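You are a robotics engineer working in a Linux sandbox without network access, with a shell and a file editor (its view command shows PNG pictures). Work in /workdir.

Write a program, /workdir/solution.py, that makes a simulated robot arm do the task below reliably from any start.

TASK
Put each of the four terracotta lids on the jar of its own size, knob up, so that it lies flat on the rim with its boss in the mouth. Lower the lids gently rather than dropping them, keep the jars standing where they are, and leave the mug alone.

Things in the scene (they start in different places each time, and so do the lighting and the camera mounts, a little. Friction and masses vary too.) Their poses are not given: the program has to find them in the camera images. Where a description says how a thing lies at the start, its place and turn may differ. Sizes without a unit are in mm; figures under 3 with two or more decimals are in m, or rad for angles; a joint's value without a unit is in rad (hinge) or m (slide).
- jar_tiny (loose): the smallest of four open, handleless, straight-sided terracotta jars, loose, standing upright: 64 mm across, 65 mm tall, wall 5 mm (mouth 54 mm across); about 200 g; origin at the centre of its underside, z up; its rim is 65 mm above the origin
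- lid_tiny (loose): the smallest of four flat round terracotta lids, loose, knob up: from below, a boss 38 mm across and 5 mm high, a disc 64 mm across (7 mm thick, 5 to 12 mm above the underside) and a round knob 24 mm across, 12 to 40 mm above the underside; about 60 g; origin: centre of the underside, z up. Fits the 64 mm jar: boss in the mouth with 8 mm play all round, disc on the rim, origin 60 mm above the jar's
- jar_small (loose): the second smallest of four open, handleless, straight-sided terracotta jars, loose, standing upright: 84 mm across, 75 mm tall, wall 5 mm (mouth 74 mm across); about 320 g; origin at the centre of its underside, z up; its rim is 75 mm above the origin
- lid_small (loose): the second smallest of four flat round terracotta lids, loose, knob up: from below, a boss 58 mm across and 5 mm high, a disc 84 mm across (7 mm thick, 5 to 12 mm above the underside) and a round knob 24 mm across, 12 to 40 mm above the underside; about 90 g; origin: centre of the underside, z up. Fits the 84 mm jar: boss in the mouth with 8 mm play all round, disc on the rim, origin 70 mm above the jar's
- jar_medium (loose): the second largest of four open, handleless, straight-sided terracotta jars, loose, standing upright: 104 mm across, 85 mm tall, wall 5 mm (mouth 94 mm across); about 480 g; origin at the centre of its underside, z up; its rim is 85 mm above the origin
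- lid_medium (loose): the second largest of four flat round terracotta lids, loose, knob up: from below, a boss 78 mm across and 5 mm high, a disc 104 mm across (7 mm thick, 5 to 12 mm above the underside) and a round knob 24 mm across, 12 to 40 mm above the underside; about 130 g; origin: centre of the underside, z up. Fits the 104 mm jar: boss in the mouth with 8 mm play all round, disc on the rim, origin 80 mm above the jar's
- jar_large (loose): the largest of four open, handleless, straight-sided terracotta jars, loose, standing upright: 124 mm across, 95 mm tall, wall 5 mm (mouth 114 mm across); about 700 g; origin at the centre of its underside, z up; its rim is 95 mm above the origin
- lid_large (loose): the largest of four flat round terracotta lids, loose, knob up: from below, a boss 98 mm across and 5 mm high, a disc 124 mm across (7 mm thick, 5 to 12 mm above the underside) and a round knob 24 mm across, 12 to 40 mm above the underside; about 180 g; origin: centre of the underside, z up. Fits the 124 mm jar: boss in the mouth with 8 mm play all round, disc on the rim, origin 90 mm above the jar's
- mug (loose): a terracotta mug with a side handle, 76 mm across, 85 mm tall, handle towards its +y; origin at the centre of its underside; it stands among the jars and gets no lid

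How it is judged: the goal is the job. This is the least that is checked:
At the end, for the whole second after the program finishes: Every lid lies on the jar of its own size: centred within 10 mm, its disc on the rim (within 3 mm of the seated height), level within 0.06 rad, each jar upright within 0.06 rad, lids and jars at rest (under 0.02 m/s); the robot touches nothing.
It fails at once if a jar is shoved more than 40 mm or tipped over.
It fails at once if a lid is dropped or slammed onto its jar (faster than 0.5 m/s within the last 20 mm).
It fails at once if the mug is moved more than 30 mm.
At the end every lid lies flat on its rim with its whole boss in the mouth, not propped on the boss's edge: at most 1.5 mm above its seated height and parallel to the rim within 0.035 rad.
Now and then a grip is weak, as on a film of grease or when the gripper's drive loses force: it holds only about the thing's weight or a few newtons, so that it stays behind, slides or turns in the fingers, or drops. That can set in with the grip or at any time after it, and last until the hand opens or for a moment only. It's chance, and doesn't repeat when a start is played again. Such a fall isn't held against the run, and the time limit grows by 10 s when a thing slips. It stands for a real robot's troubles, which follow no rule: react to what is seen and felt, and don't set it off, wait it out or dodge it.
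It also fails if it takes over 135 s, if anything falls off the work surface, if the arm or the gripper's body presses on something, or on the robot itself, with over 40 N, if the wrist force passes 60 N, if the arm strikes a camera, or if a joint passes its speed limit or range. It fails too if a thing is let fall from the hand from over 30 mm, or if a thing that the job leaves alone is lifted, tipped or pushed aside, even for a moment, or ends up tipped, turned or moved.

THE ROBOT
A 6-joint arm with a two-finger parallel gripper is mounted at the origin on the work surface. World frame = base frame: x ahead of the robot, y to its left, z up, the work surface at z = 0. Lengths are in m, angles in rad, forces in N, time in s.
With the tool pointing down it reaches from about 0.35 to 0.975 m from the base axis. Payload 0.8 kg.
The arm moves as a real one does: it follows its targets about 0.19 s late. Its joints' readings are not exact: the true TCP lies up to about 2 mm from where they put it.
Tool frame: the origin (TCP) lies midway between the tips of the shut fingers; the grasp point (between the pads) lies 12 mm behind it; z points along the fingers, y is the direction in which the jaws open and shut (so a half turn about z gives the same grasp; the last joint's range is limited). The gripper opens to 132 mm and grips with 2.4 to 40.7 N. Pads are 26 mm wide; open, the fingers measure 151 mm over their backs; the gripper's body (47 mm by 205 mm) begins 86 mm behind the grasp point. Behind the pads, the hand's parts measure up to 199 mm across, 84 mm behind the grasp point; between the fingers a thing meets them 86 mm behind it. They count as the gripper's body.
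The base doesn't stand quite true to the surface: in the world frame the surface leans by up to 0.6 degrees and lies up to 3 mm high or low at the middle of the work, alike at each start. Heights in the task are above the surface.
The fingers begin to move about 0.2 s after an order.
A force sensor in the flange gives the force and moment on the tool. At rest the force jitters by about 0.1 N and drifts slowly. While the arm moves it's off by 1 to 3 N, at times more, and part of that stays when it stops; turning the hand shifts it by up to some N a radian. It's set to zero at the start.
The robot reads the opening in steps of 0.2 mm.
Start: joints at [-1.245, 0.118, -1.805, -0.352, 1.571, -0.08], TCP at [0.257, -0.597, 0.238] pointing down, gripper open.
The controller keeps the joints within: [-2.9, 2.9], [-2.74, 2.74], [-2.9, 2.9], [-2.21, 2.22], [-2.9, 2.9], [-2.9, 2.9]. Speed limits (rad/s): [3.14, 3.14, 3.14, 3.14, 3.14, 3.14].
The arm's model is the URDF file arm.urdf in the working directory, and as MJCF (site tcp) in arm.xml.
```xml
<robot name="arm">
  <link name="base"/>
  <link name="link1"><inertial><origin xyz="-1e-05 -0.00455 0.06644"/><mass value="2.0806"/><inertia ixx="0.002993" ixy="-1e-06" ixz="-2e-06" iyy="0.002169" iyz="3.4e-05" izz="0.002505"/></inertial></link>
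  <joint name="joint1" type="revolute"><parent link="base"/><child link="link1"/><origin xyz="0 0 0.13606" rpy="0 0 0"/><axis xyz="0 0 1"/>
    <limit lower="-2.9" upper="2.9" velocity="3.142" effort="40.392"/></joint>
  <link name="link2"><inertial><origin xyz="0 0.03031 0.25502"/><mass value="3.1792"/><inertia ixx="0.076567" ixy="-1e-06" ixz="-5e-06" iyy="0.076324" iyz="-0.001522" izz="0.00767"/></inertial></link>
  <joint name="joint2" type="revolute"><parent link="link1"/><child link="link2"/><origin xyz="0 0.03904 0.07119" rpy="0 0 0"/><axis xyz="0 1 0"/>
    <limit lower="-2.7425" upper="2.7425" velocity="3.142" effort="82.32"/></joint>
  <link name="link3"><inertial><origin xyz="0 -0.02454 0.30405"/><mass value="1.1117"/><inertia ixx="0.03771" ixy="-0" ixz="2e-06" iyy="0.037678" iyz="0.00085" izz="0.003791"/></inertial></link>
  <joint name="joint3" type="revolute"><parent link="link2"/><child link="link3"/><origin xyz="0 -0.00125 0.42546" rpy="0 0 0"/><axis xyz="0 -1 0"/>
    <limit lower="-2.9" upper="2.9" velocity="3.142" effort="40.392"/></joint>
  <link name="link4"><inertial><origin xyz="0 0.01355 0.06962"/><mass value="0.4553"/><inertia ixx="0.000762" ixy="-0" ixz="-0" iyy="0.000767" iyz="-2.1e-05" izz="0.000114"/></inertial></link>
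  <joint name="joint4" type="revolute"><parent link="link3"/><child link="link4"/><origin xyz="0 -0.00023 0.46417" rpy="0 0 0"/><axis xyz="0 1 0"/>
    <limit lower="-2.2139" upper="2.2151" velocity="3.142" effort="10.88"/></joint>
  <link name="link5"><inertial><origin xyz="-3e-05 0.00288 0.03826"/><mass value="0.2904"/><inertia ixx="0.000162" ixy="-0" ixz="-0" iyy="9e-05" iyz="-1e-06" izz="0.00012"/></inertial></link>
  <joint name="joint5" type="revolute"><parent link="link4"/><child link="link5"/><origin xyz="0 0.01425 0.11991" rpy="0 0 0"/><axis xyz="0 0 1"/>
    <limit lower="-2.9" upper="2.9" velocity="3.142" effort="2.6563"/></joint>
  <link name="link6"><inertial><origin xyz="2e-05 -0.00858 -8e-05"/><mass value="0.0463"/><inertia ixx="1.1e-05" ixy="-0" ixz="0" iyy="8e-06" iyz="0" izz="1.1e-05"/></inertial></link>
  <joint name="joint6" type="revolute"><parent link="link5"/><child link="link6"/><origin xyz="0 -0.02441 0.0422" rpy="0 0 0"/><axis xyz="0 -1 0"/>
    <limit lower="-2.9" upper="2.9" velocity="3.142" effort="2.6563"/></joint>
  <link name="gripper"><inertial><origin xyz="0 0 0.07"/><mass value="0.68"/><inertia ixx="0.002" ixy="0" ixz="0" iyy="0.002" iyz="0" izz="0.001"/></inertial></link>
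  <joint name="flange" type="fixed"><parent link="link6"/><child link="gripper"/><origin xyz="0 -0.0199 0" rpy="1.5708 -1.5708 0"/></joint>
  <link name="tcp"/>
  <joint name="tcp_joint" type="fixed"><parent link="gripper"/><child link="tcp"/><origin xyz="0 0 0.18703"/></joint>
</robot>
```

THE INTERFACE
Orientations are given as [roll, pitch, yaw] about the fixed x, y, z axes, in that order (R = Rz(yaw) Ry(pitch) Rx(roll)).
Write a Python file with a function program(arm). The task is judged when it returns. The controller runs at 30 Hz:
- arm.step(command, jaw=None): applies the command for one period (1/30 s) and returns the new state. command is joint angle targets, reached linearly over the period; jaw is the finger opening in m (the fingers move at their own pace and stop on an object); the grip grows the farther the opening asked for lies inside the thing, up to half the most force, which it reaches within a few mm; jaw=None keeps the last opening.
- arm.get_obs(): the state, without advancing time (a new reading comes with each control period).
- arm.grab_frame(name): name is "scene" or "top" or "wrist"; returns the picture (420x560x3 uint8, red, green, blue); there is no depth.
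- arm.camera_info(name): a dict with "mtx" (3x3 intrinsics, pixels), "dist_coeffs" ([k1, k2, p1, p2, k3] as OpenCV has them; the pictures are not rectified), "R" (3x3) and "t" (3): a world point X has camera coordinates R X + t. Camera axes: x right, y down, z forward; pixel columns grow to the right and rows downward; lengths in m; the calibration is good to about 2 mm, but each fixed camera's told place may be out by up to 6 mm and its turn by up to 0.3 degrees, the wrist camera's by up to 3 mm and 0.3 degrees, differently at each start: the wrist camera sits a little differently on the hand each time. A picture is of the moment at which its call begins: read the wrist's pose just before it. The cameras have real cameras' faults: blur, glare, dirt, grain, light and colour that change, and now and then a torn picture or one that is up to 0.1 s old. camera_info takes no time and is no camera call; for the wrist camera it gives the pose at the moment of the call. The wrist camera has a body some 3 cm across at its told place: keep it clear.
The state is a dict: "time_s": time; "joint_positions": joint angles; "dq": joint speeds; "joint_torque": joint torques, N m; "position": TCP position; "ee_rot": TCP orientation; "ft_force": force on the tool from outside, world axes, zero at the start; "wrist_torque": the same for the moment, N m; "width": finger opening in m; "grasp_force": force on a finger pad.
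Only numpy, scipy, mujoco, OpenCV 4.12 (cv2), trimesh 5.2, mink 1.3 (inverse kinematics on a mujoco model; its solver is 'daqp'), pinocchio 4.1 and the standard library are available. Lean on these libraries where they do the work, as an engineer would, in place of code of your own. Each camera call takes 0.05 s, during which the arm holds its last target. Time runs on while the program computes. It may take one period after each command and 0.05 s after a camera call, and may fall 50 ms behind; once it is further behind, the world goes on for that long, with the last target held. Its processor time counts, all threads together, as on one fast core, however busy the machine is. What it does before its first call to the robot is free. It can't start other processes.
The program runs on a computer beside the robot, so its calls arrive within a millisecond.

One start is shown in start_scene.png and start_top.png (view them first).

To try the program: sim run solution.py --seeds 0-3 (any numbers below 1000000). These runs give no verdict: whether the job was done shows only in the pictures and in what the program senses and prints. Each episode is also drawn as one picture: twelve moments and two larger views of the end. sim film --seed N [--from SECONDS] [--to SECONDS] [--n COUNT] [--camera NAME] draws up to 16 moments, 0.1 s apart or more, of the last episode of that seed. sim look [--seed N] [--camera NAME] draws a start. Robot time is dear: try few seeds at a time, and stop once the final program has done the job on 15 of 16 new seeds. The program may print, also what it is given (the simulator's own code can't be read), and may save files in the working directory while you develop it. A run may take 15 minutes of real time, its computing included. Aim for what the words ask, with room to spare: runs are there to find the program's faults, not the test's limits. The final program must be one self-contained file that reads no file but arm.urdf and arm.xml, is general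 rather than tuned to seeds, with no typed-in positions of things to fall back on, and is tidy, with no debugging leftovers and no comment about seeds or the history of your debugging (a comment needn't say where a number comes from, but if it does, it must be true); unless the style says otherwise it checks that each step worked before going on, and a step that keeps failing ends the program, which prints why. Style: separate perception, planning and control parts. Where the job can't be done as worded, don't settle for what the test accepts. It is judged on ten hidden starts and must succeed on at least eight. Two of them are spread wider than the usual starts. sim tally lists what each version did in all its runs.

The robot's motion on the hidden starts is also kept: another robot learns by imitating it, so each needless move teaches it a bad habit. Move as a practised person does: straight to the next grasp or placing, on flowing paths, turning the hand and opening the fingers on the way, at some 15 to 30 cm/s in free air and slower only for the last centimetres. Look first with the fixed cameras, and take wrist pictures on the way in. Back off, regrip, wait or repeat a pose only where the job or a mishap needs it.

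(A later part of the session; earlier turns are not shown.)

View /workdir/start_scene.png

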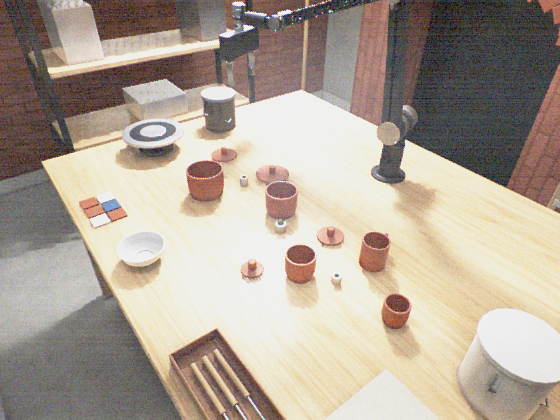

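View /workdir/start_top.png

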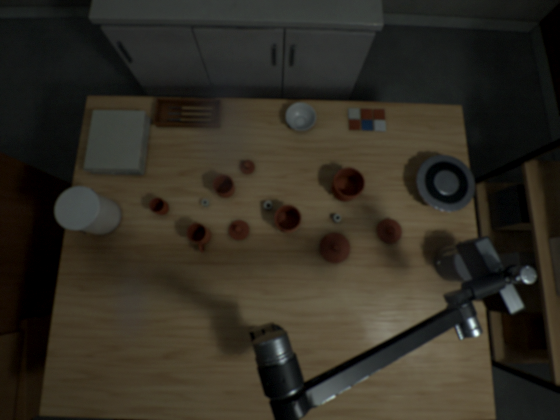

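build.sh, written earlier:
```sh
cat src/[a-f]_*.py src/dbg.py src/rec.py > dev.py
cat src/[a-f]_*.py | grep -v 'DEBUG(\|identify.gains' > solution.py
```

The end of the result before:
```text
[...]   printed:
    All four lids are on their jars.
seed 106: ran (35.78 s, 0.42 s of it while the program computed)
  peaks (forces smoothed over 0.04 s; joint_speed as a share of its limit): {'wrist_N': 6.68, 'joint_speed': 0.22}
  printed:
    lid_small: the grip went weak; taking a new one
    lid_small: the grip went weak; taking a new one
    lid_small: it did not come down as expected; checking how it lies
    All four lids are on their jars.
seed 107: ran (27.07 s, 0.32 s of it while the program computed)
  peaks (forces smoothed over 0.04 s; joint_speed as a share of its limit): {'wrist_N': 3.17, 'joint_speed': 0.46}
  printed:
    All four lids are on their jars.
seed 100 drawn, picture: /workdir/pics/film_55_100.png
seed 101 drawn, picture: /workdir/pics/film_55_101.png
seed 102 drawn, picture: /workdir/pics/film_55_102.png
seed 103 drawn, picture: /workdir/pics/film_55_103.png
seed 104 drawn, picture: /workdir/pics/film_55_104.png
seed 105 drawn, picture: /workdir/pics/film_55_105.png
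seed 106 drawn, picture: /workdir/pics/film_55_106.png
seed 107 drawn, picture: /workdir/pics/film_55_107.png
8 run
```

```bash
cd /workdir; for p in "100 29.5" "101 30.8" "102 30" "103 30.1" "104 31.7" "105 30.5" "106 35.7" "107 27"; do set -- $p; sim film --seed $1 --from $2 --n 1 --camera scene; done | tee films.txt; python3 -c "
import cv2,re
print([cv2.imread(f).shape for f in re.findall(r'/workdir\S+png',open('films.txt').read())])"; sim film --seed 106 --from 0 --n 16
```

```text
picture: /workdir/pics/part_0_100.png
picture: /workdir/pics/part_1_101.png
picture: /workdir/pics/part_2_102.png
picture: /workdir/pics/part_3_103.png
picture: /workdir/pics/part_4_104.png
picture: /workdir/pics/part_5_105.png
picture: /workdir/pics/part_6_106.png
picture: /workdir/pics/part_7_107.png
[(450, 1200, 3), (450, 1200, 3), (450, 1200, 3), (450, 1200, 3), (450, 1200, 3), (450, 1200, 3), (450, 1200, 3), (450, 1200, 3)]
picture: /workdir/pics/part_8_106.png
```

```bash
cd /workdir; cat > sheet.py <<'E'
import cv2,re,numpy as np
I=[cv2.imread(f)[:,:600] for f in re.findall(r'/workdir\S+png',open('films.txt').read())]
I=[cv2.resize(i[110:370,130:510],None,fx=2.2,fy=2.2,interpolation=cv2.INTER_CUBIC) for i in I]
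cv2.imwrite('b.png',np.vstack([np.hstack(I[i:i+2]) for i in range(0,len(I),2)]))
E
python3 sheet.py
```

View /workdir/b.png

View /workdir/pics/part_8_106.png

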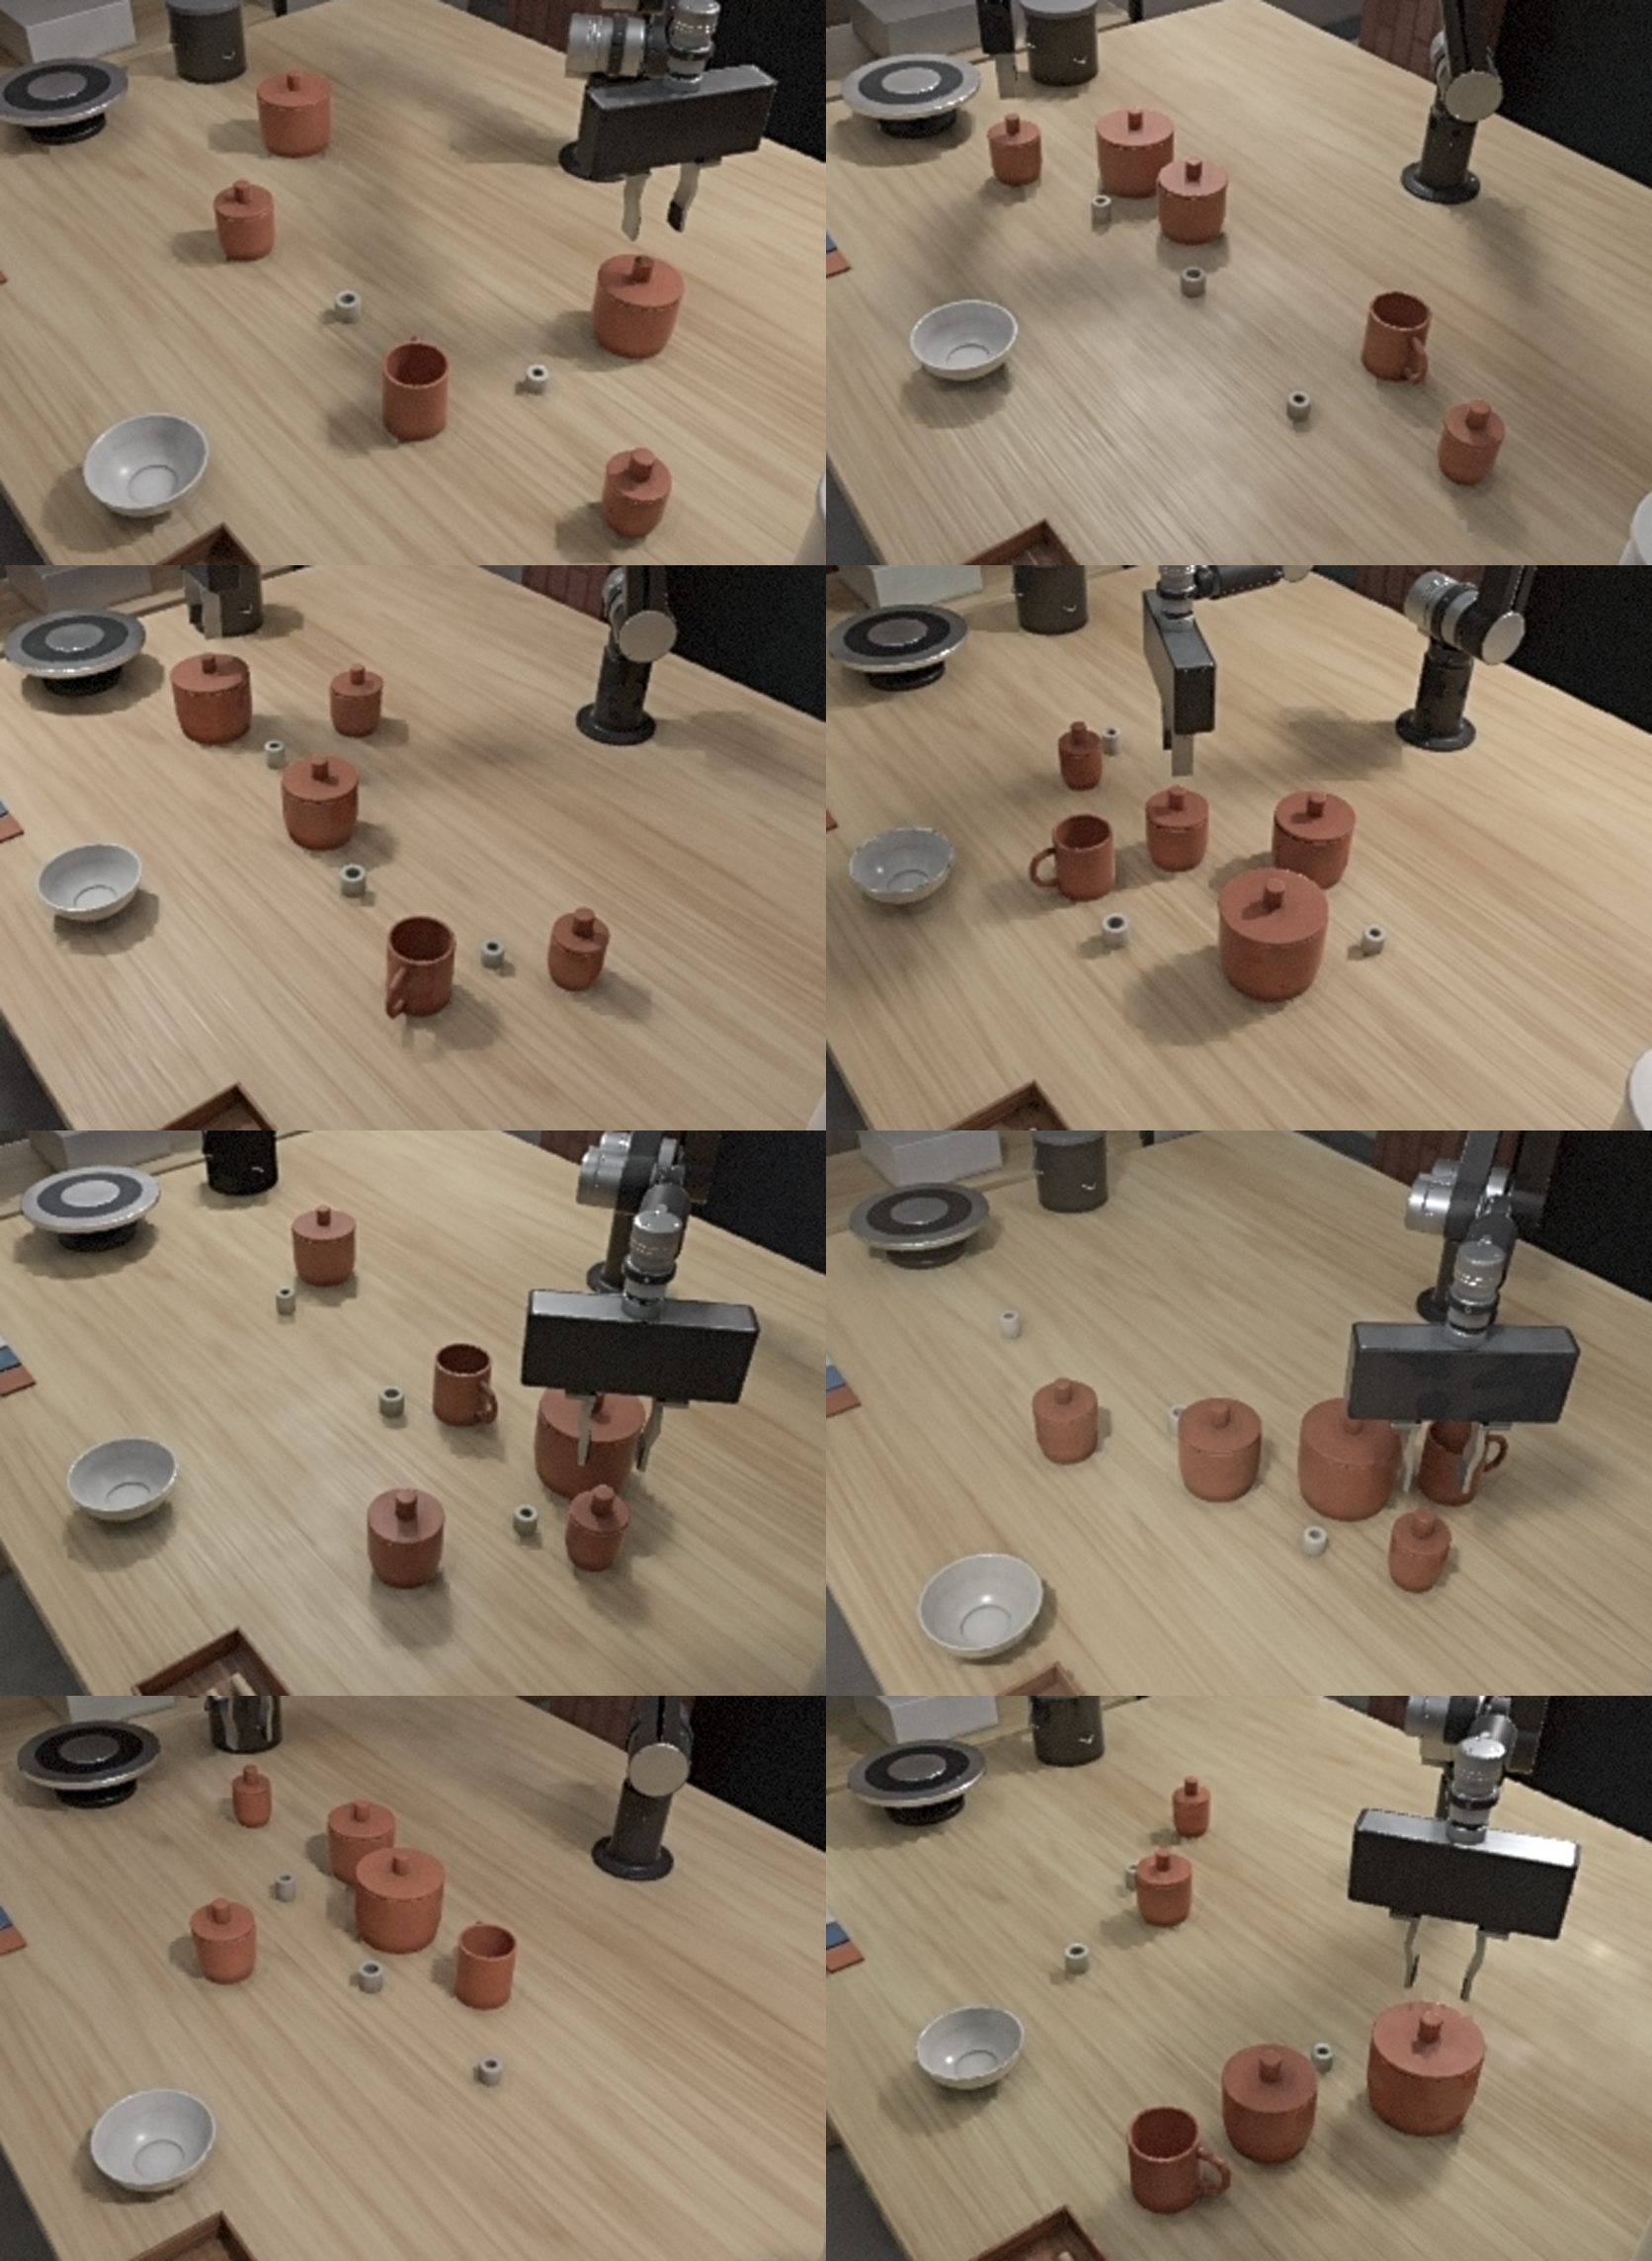

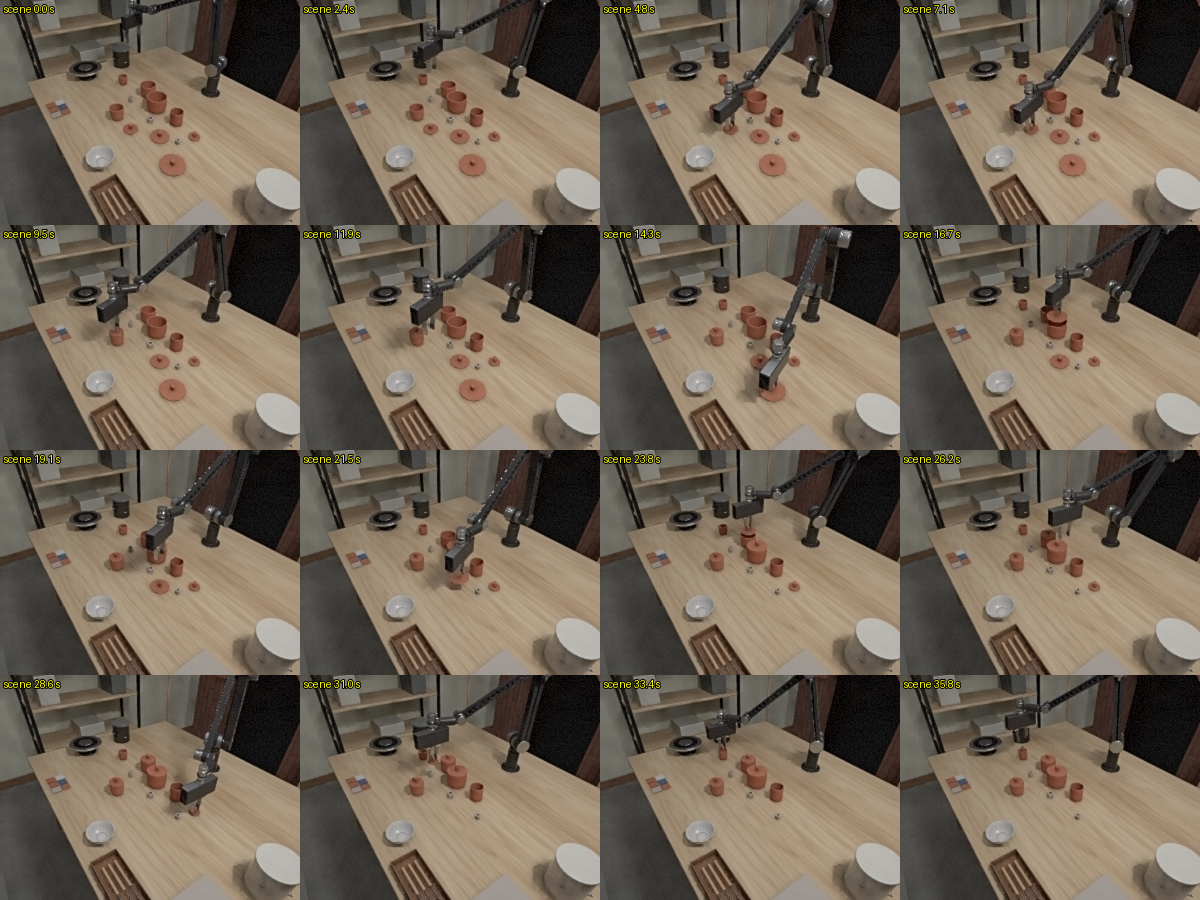

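```bash
cd /workdir; sim run solution.py --seeds 108-115 | grep -v drawn | tee run2.txt; grep "^seed" run2.txt | sed -E 's/seed ([0-9]+): ran \(([0-9.]+) s.*/\1 \2/' | while read s t; do sim film --seed $s --from $(python3 -c "print($t-0.15)") --n 1 --camera scene; done > films.txt; python3 sheet.py; sim tally solution.py
```

View /workdir/b.png

```text
seed 108: ran (32.21 s, 0.39 s of it while the program computed)
  peaks (forces smoothed over 0.04 s; joint_speed as a share of its limit): {'wrist_N': 3.61, 'joint_speed': 0.27}
  printed:
    lid_tiny: the grip went weak; taking a new one
    All four lids are on their jars.
seed 109: ran (29.68 s, 0.37 s of it while the program computed)
  peaks (forces smoothed over 0.04 s; joint_speed as a share of its limit): {'wrist_N': 5.33, 'joint_speed': 0.49}
  printed:
    lid_small: it did not come down as expected; checking how it lies
    All four lids are on their jars.
seed 110: ran (28.21 s, 0.61 s of it while the program computed)
  peaks (forces smoothed over 0.04 s; joint_speed as a share of its limit): {'wrist_N': 2.95, 'joint_speed': 0.35}
  printed:
    All four lids are on their jars.
seed 111: ran (32.64 s, 0.42 s of it while the program computed)
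  peaks (forces smoothed over 0.04 s; joint_speed as a share of its limit): {'wrist_N': 3.41, 'joint_speed': 0.49}
  printed:
    lid_small: the grip went weak; taking a new one
    lid_tiny: the grip went weak; taking a new one
    All four lids are on their jars.
seed 112: ran (29.33 s, 0.48 s of it while the program computed)
  peaks (forces smoothed over 0.04 s; joint_speed as a share of its limit): {'wrist_N': 3.89, 'joint_speed': 0.43}
  printed:
    All four lids are on their jars.
seed 113: ran (30.12 s, 0.32 s of it while the program computed)
  peaks (forces smoothed over 0.04 s; joint_speed as a share of its limit): {'wrist_N': 4.68, 'joint_speed': 0.49}
  printed:
    All four lids are on their jars.
seed 114: ran (28.87 s, 0.49 s of it while the program computed)
  peaks (forces smoothed over 0.04 s; joint_speed as a share of its limit): {'wrist_N': 3.83, 'joint_speed': 0.5}
  printed:
    All four lids are on their jars.
seed 115: ran (32.13 s, 0.33 s of it while the program computed)
  peaks (forces smoothed over 0.04 s; joint_speed as a share of its limit): {'wrist_N': 4.67, 'joint_speed': 0.57}
  printed:
    lid_large: it did not come down as expected; checking how it lies
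    All four lids are on their jars.
8 run
versions 1-2: 16 runs
version 3, dev.py: 1 runs, on seeds 0; peak wrist force 7 N, highest fall 0 mm, largest shift of a thing to be left alone 0 mm
version 4, dev.py: 1 runs, on seeds 0; peak wrist force 6 N, highest fall 0 mm, largest shift of a thing to be left alone 0 mm
version 5, dev.py: 6 runs, on seeds 1-6; peak wrist force 7 N, highest fall 0 mm, largest shift of a thing to be left alone 0 mm
version 6, dev.py: 4 runs, on seeds 7-10; peak wrist force 6 N, highest fall 0 mm, largest shift of a thing to be left alone 0 mm
version 7, dev.py: 3 runs, on seeds 8-10; peak wrist force 9 N, highest fall 0 mm, largest shift of a thing to be left alone 0 mm
version 8, dev.py: 4 runs, on seeds 8-11; peak wrist force 5 N, highest fall 0 mm, largest shift of a thing to be left alone 0 mm
version 9, dev_miss.py: 1 runs, on seeds 12; peak wrist force 4 N, highest fall 0 mm, largest shift of a thing to be left alone 2 mm
version 10, dev_drop.py: 3 runs, on seeds 13-15; peak wrist force 10 N, highest fall 92 mm, largest shift of a thing to be left alone 4 mm
version 11, dev_miss.py: 1 runs, on seeds 16; peak wrist force 5 N, highest fall 1 mm, largest shift of a thing to be left alone 3 mm
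version 12, dev_drop.py: 3 runs, on seeds 17-19; peak wrist force 3 N, highest fall 88 mm, largest shift of a thing to be left alone 6 mm
version 13, dev.py: 4 runs, on seeds 20-23; peak wrist force 7 N, highest fall 0 mm, largest shift of a thing to be left alone 0 mm
version 14, solution.py as it stands: 16 runs, on seeds 100-115; peak wrist force 7 N, highest fall 0 mm, largest shift of a thing to be left alone 0 mm
```

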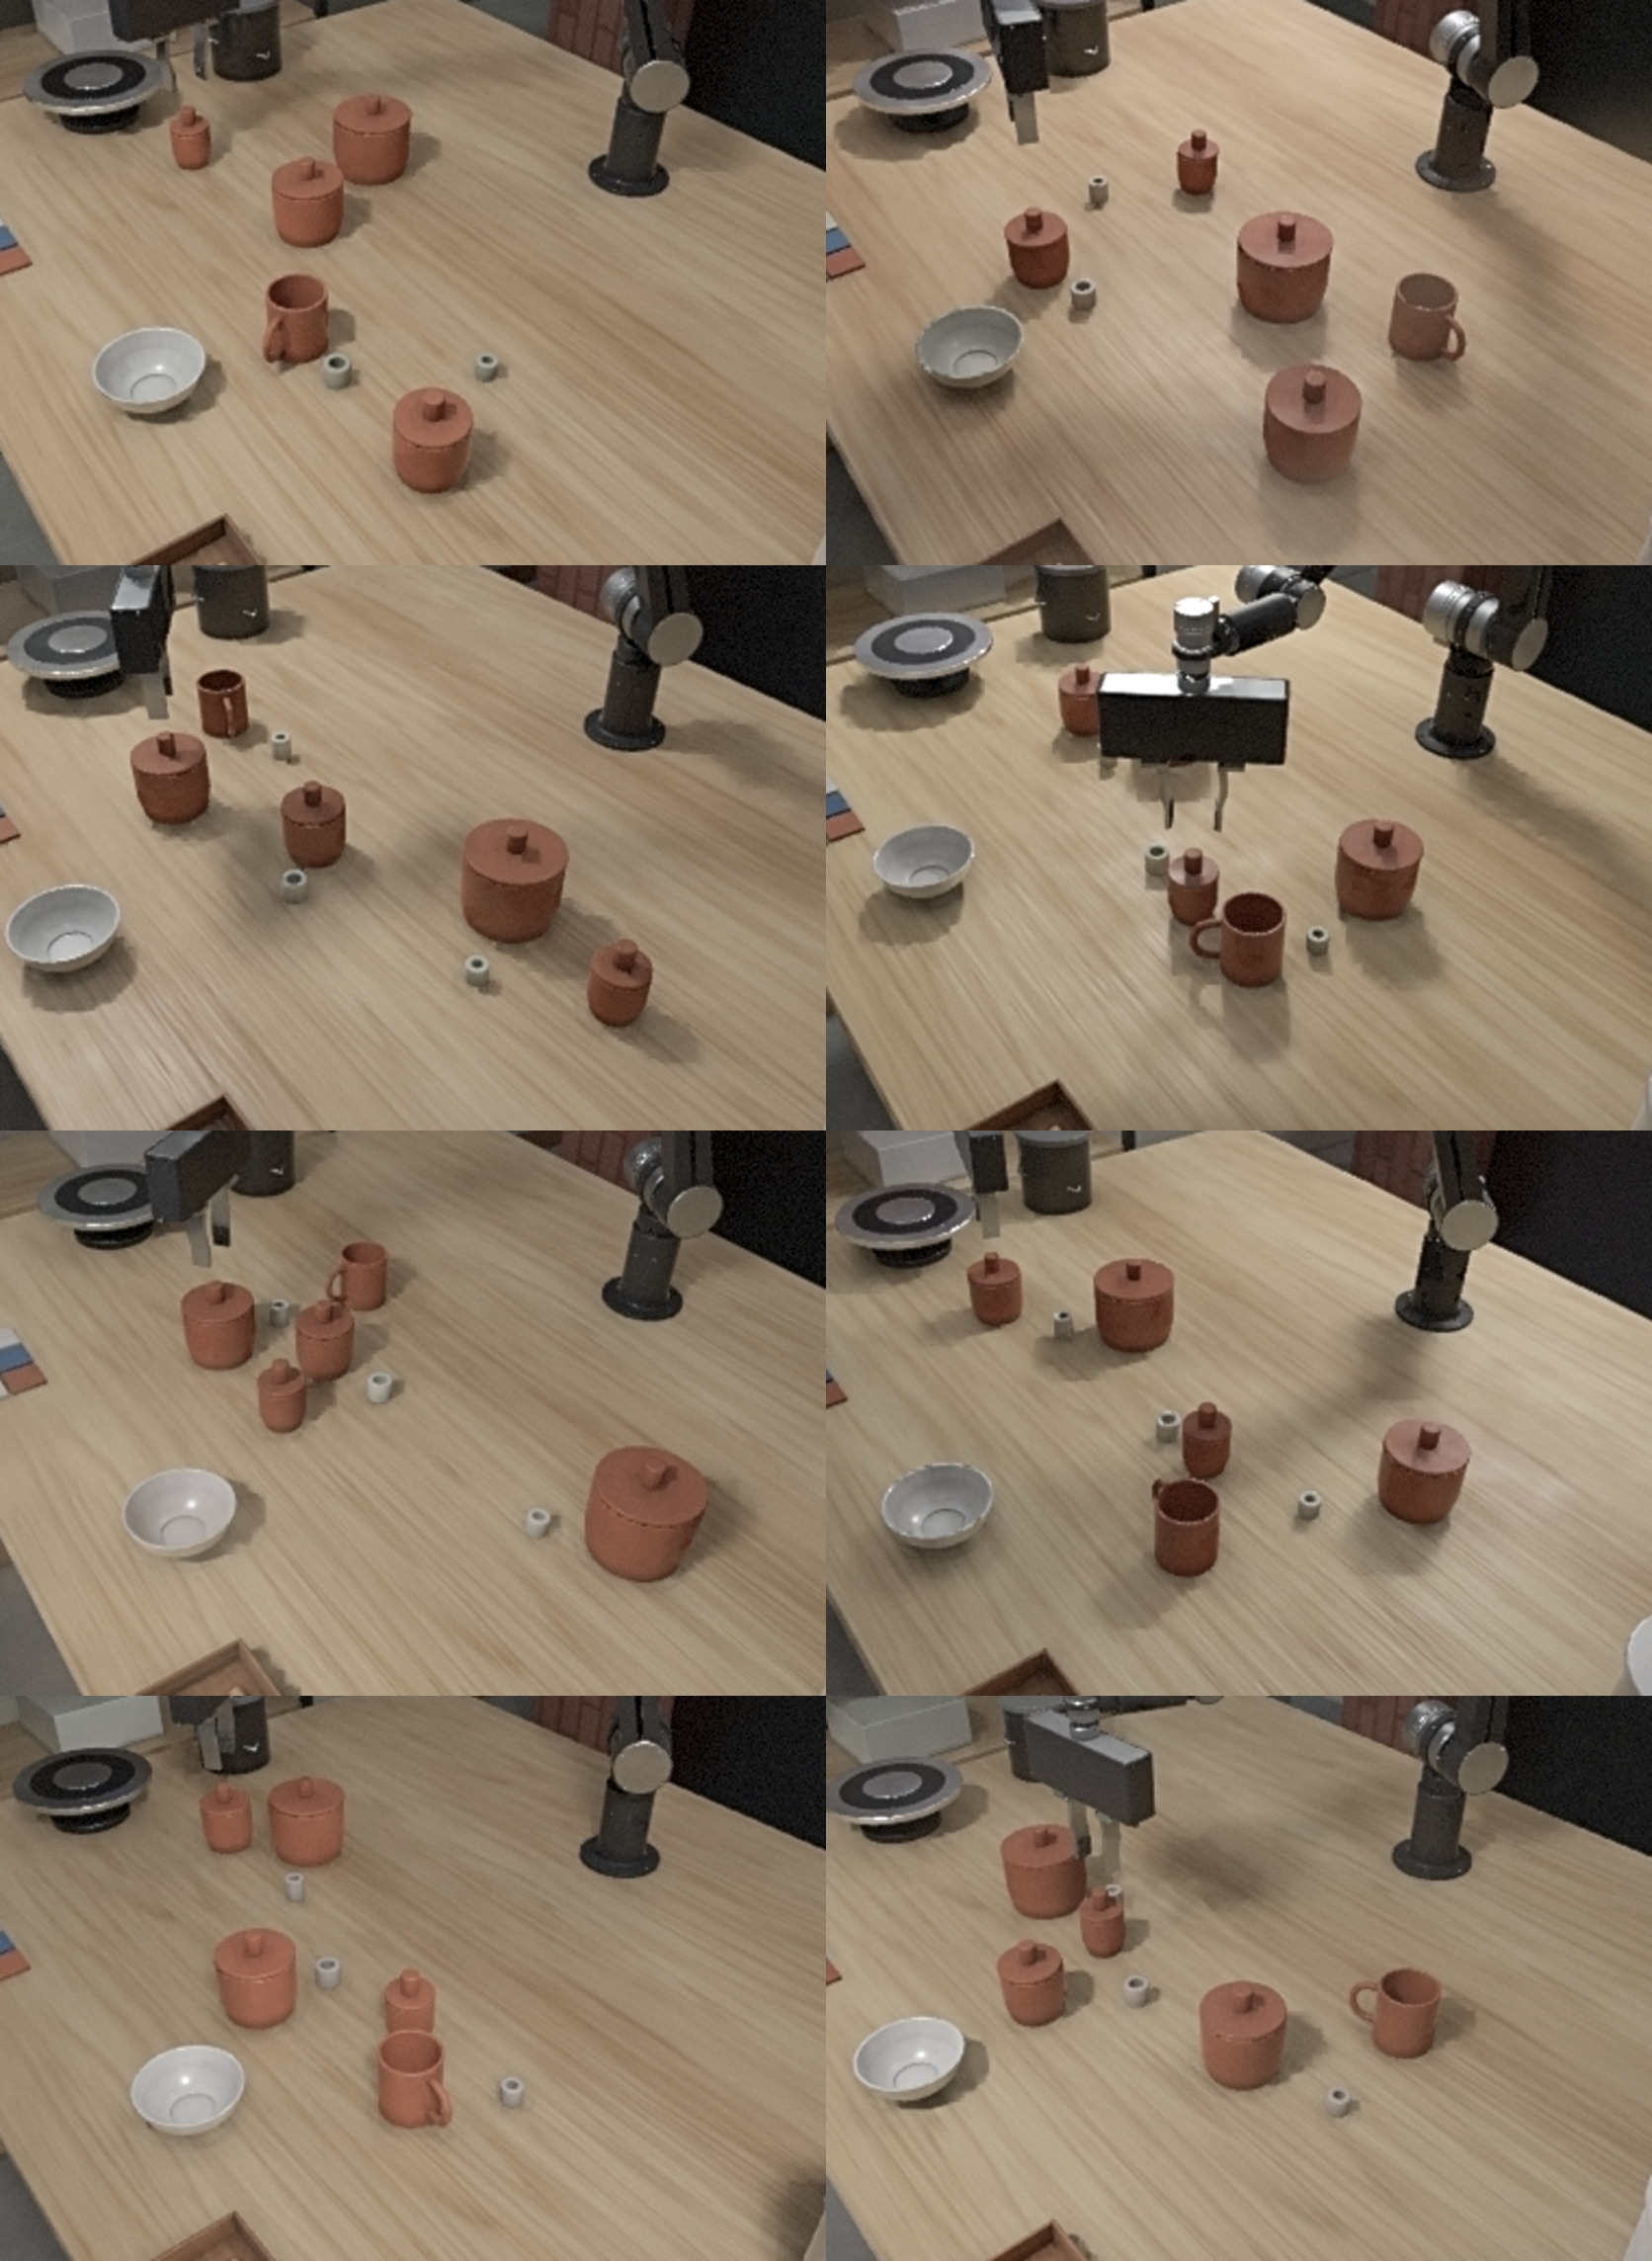

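```bash
cd /workdir; sim film --seed 111 --from 20 --to 30 --n 4 --camera scene | tee films.txt; cp $(grep -o '/workdir.*png' films.txt) b.png; md5sum solution.py; mkdir -p dev_files; mv t[0-9]*.py v.py pl.py ev.py dump.py sheet.py sub.py probe.py dev*.py build.sh src data a*.png c.png b1*.png scene.png top.png run2.txt films.txt dev_files/ 2>/dev/null; ls
```

View /workdir/b.png

```text
picture: /workdir/pics/part_17_111.png
0419dd2f4aee366e75e5a591da4d6743  solution.py
arm.urdf
arm.xml
b.png
dev_files
pics
solution.py
start_scene.png
start_top.png
```

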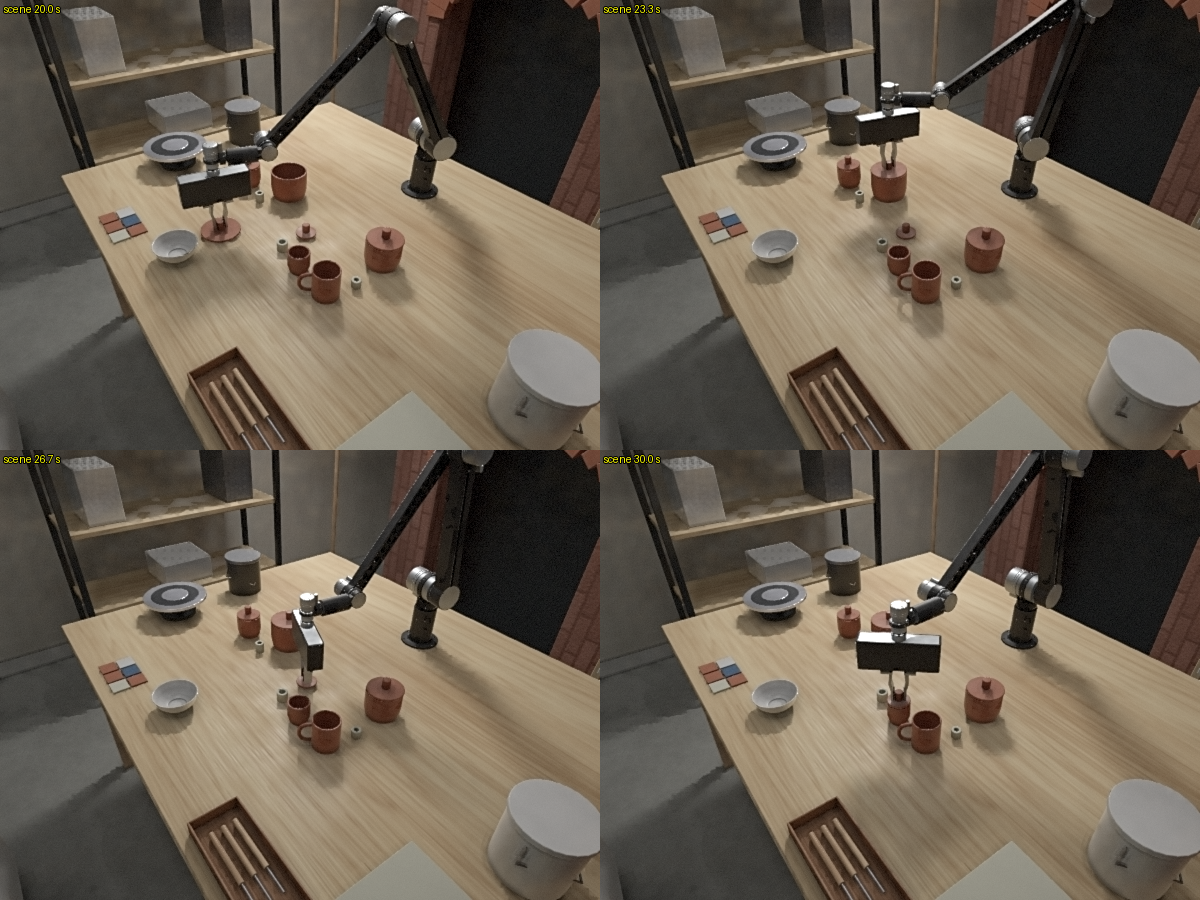

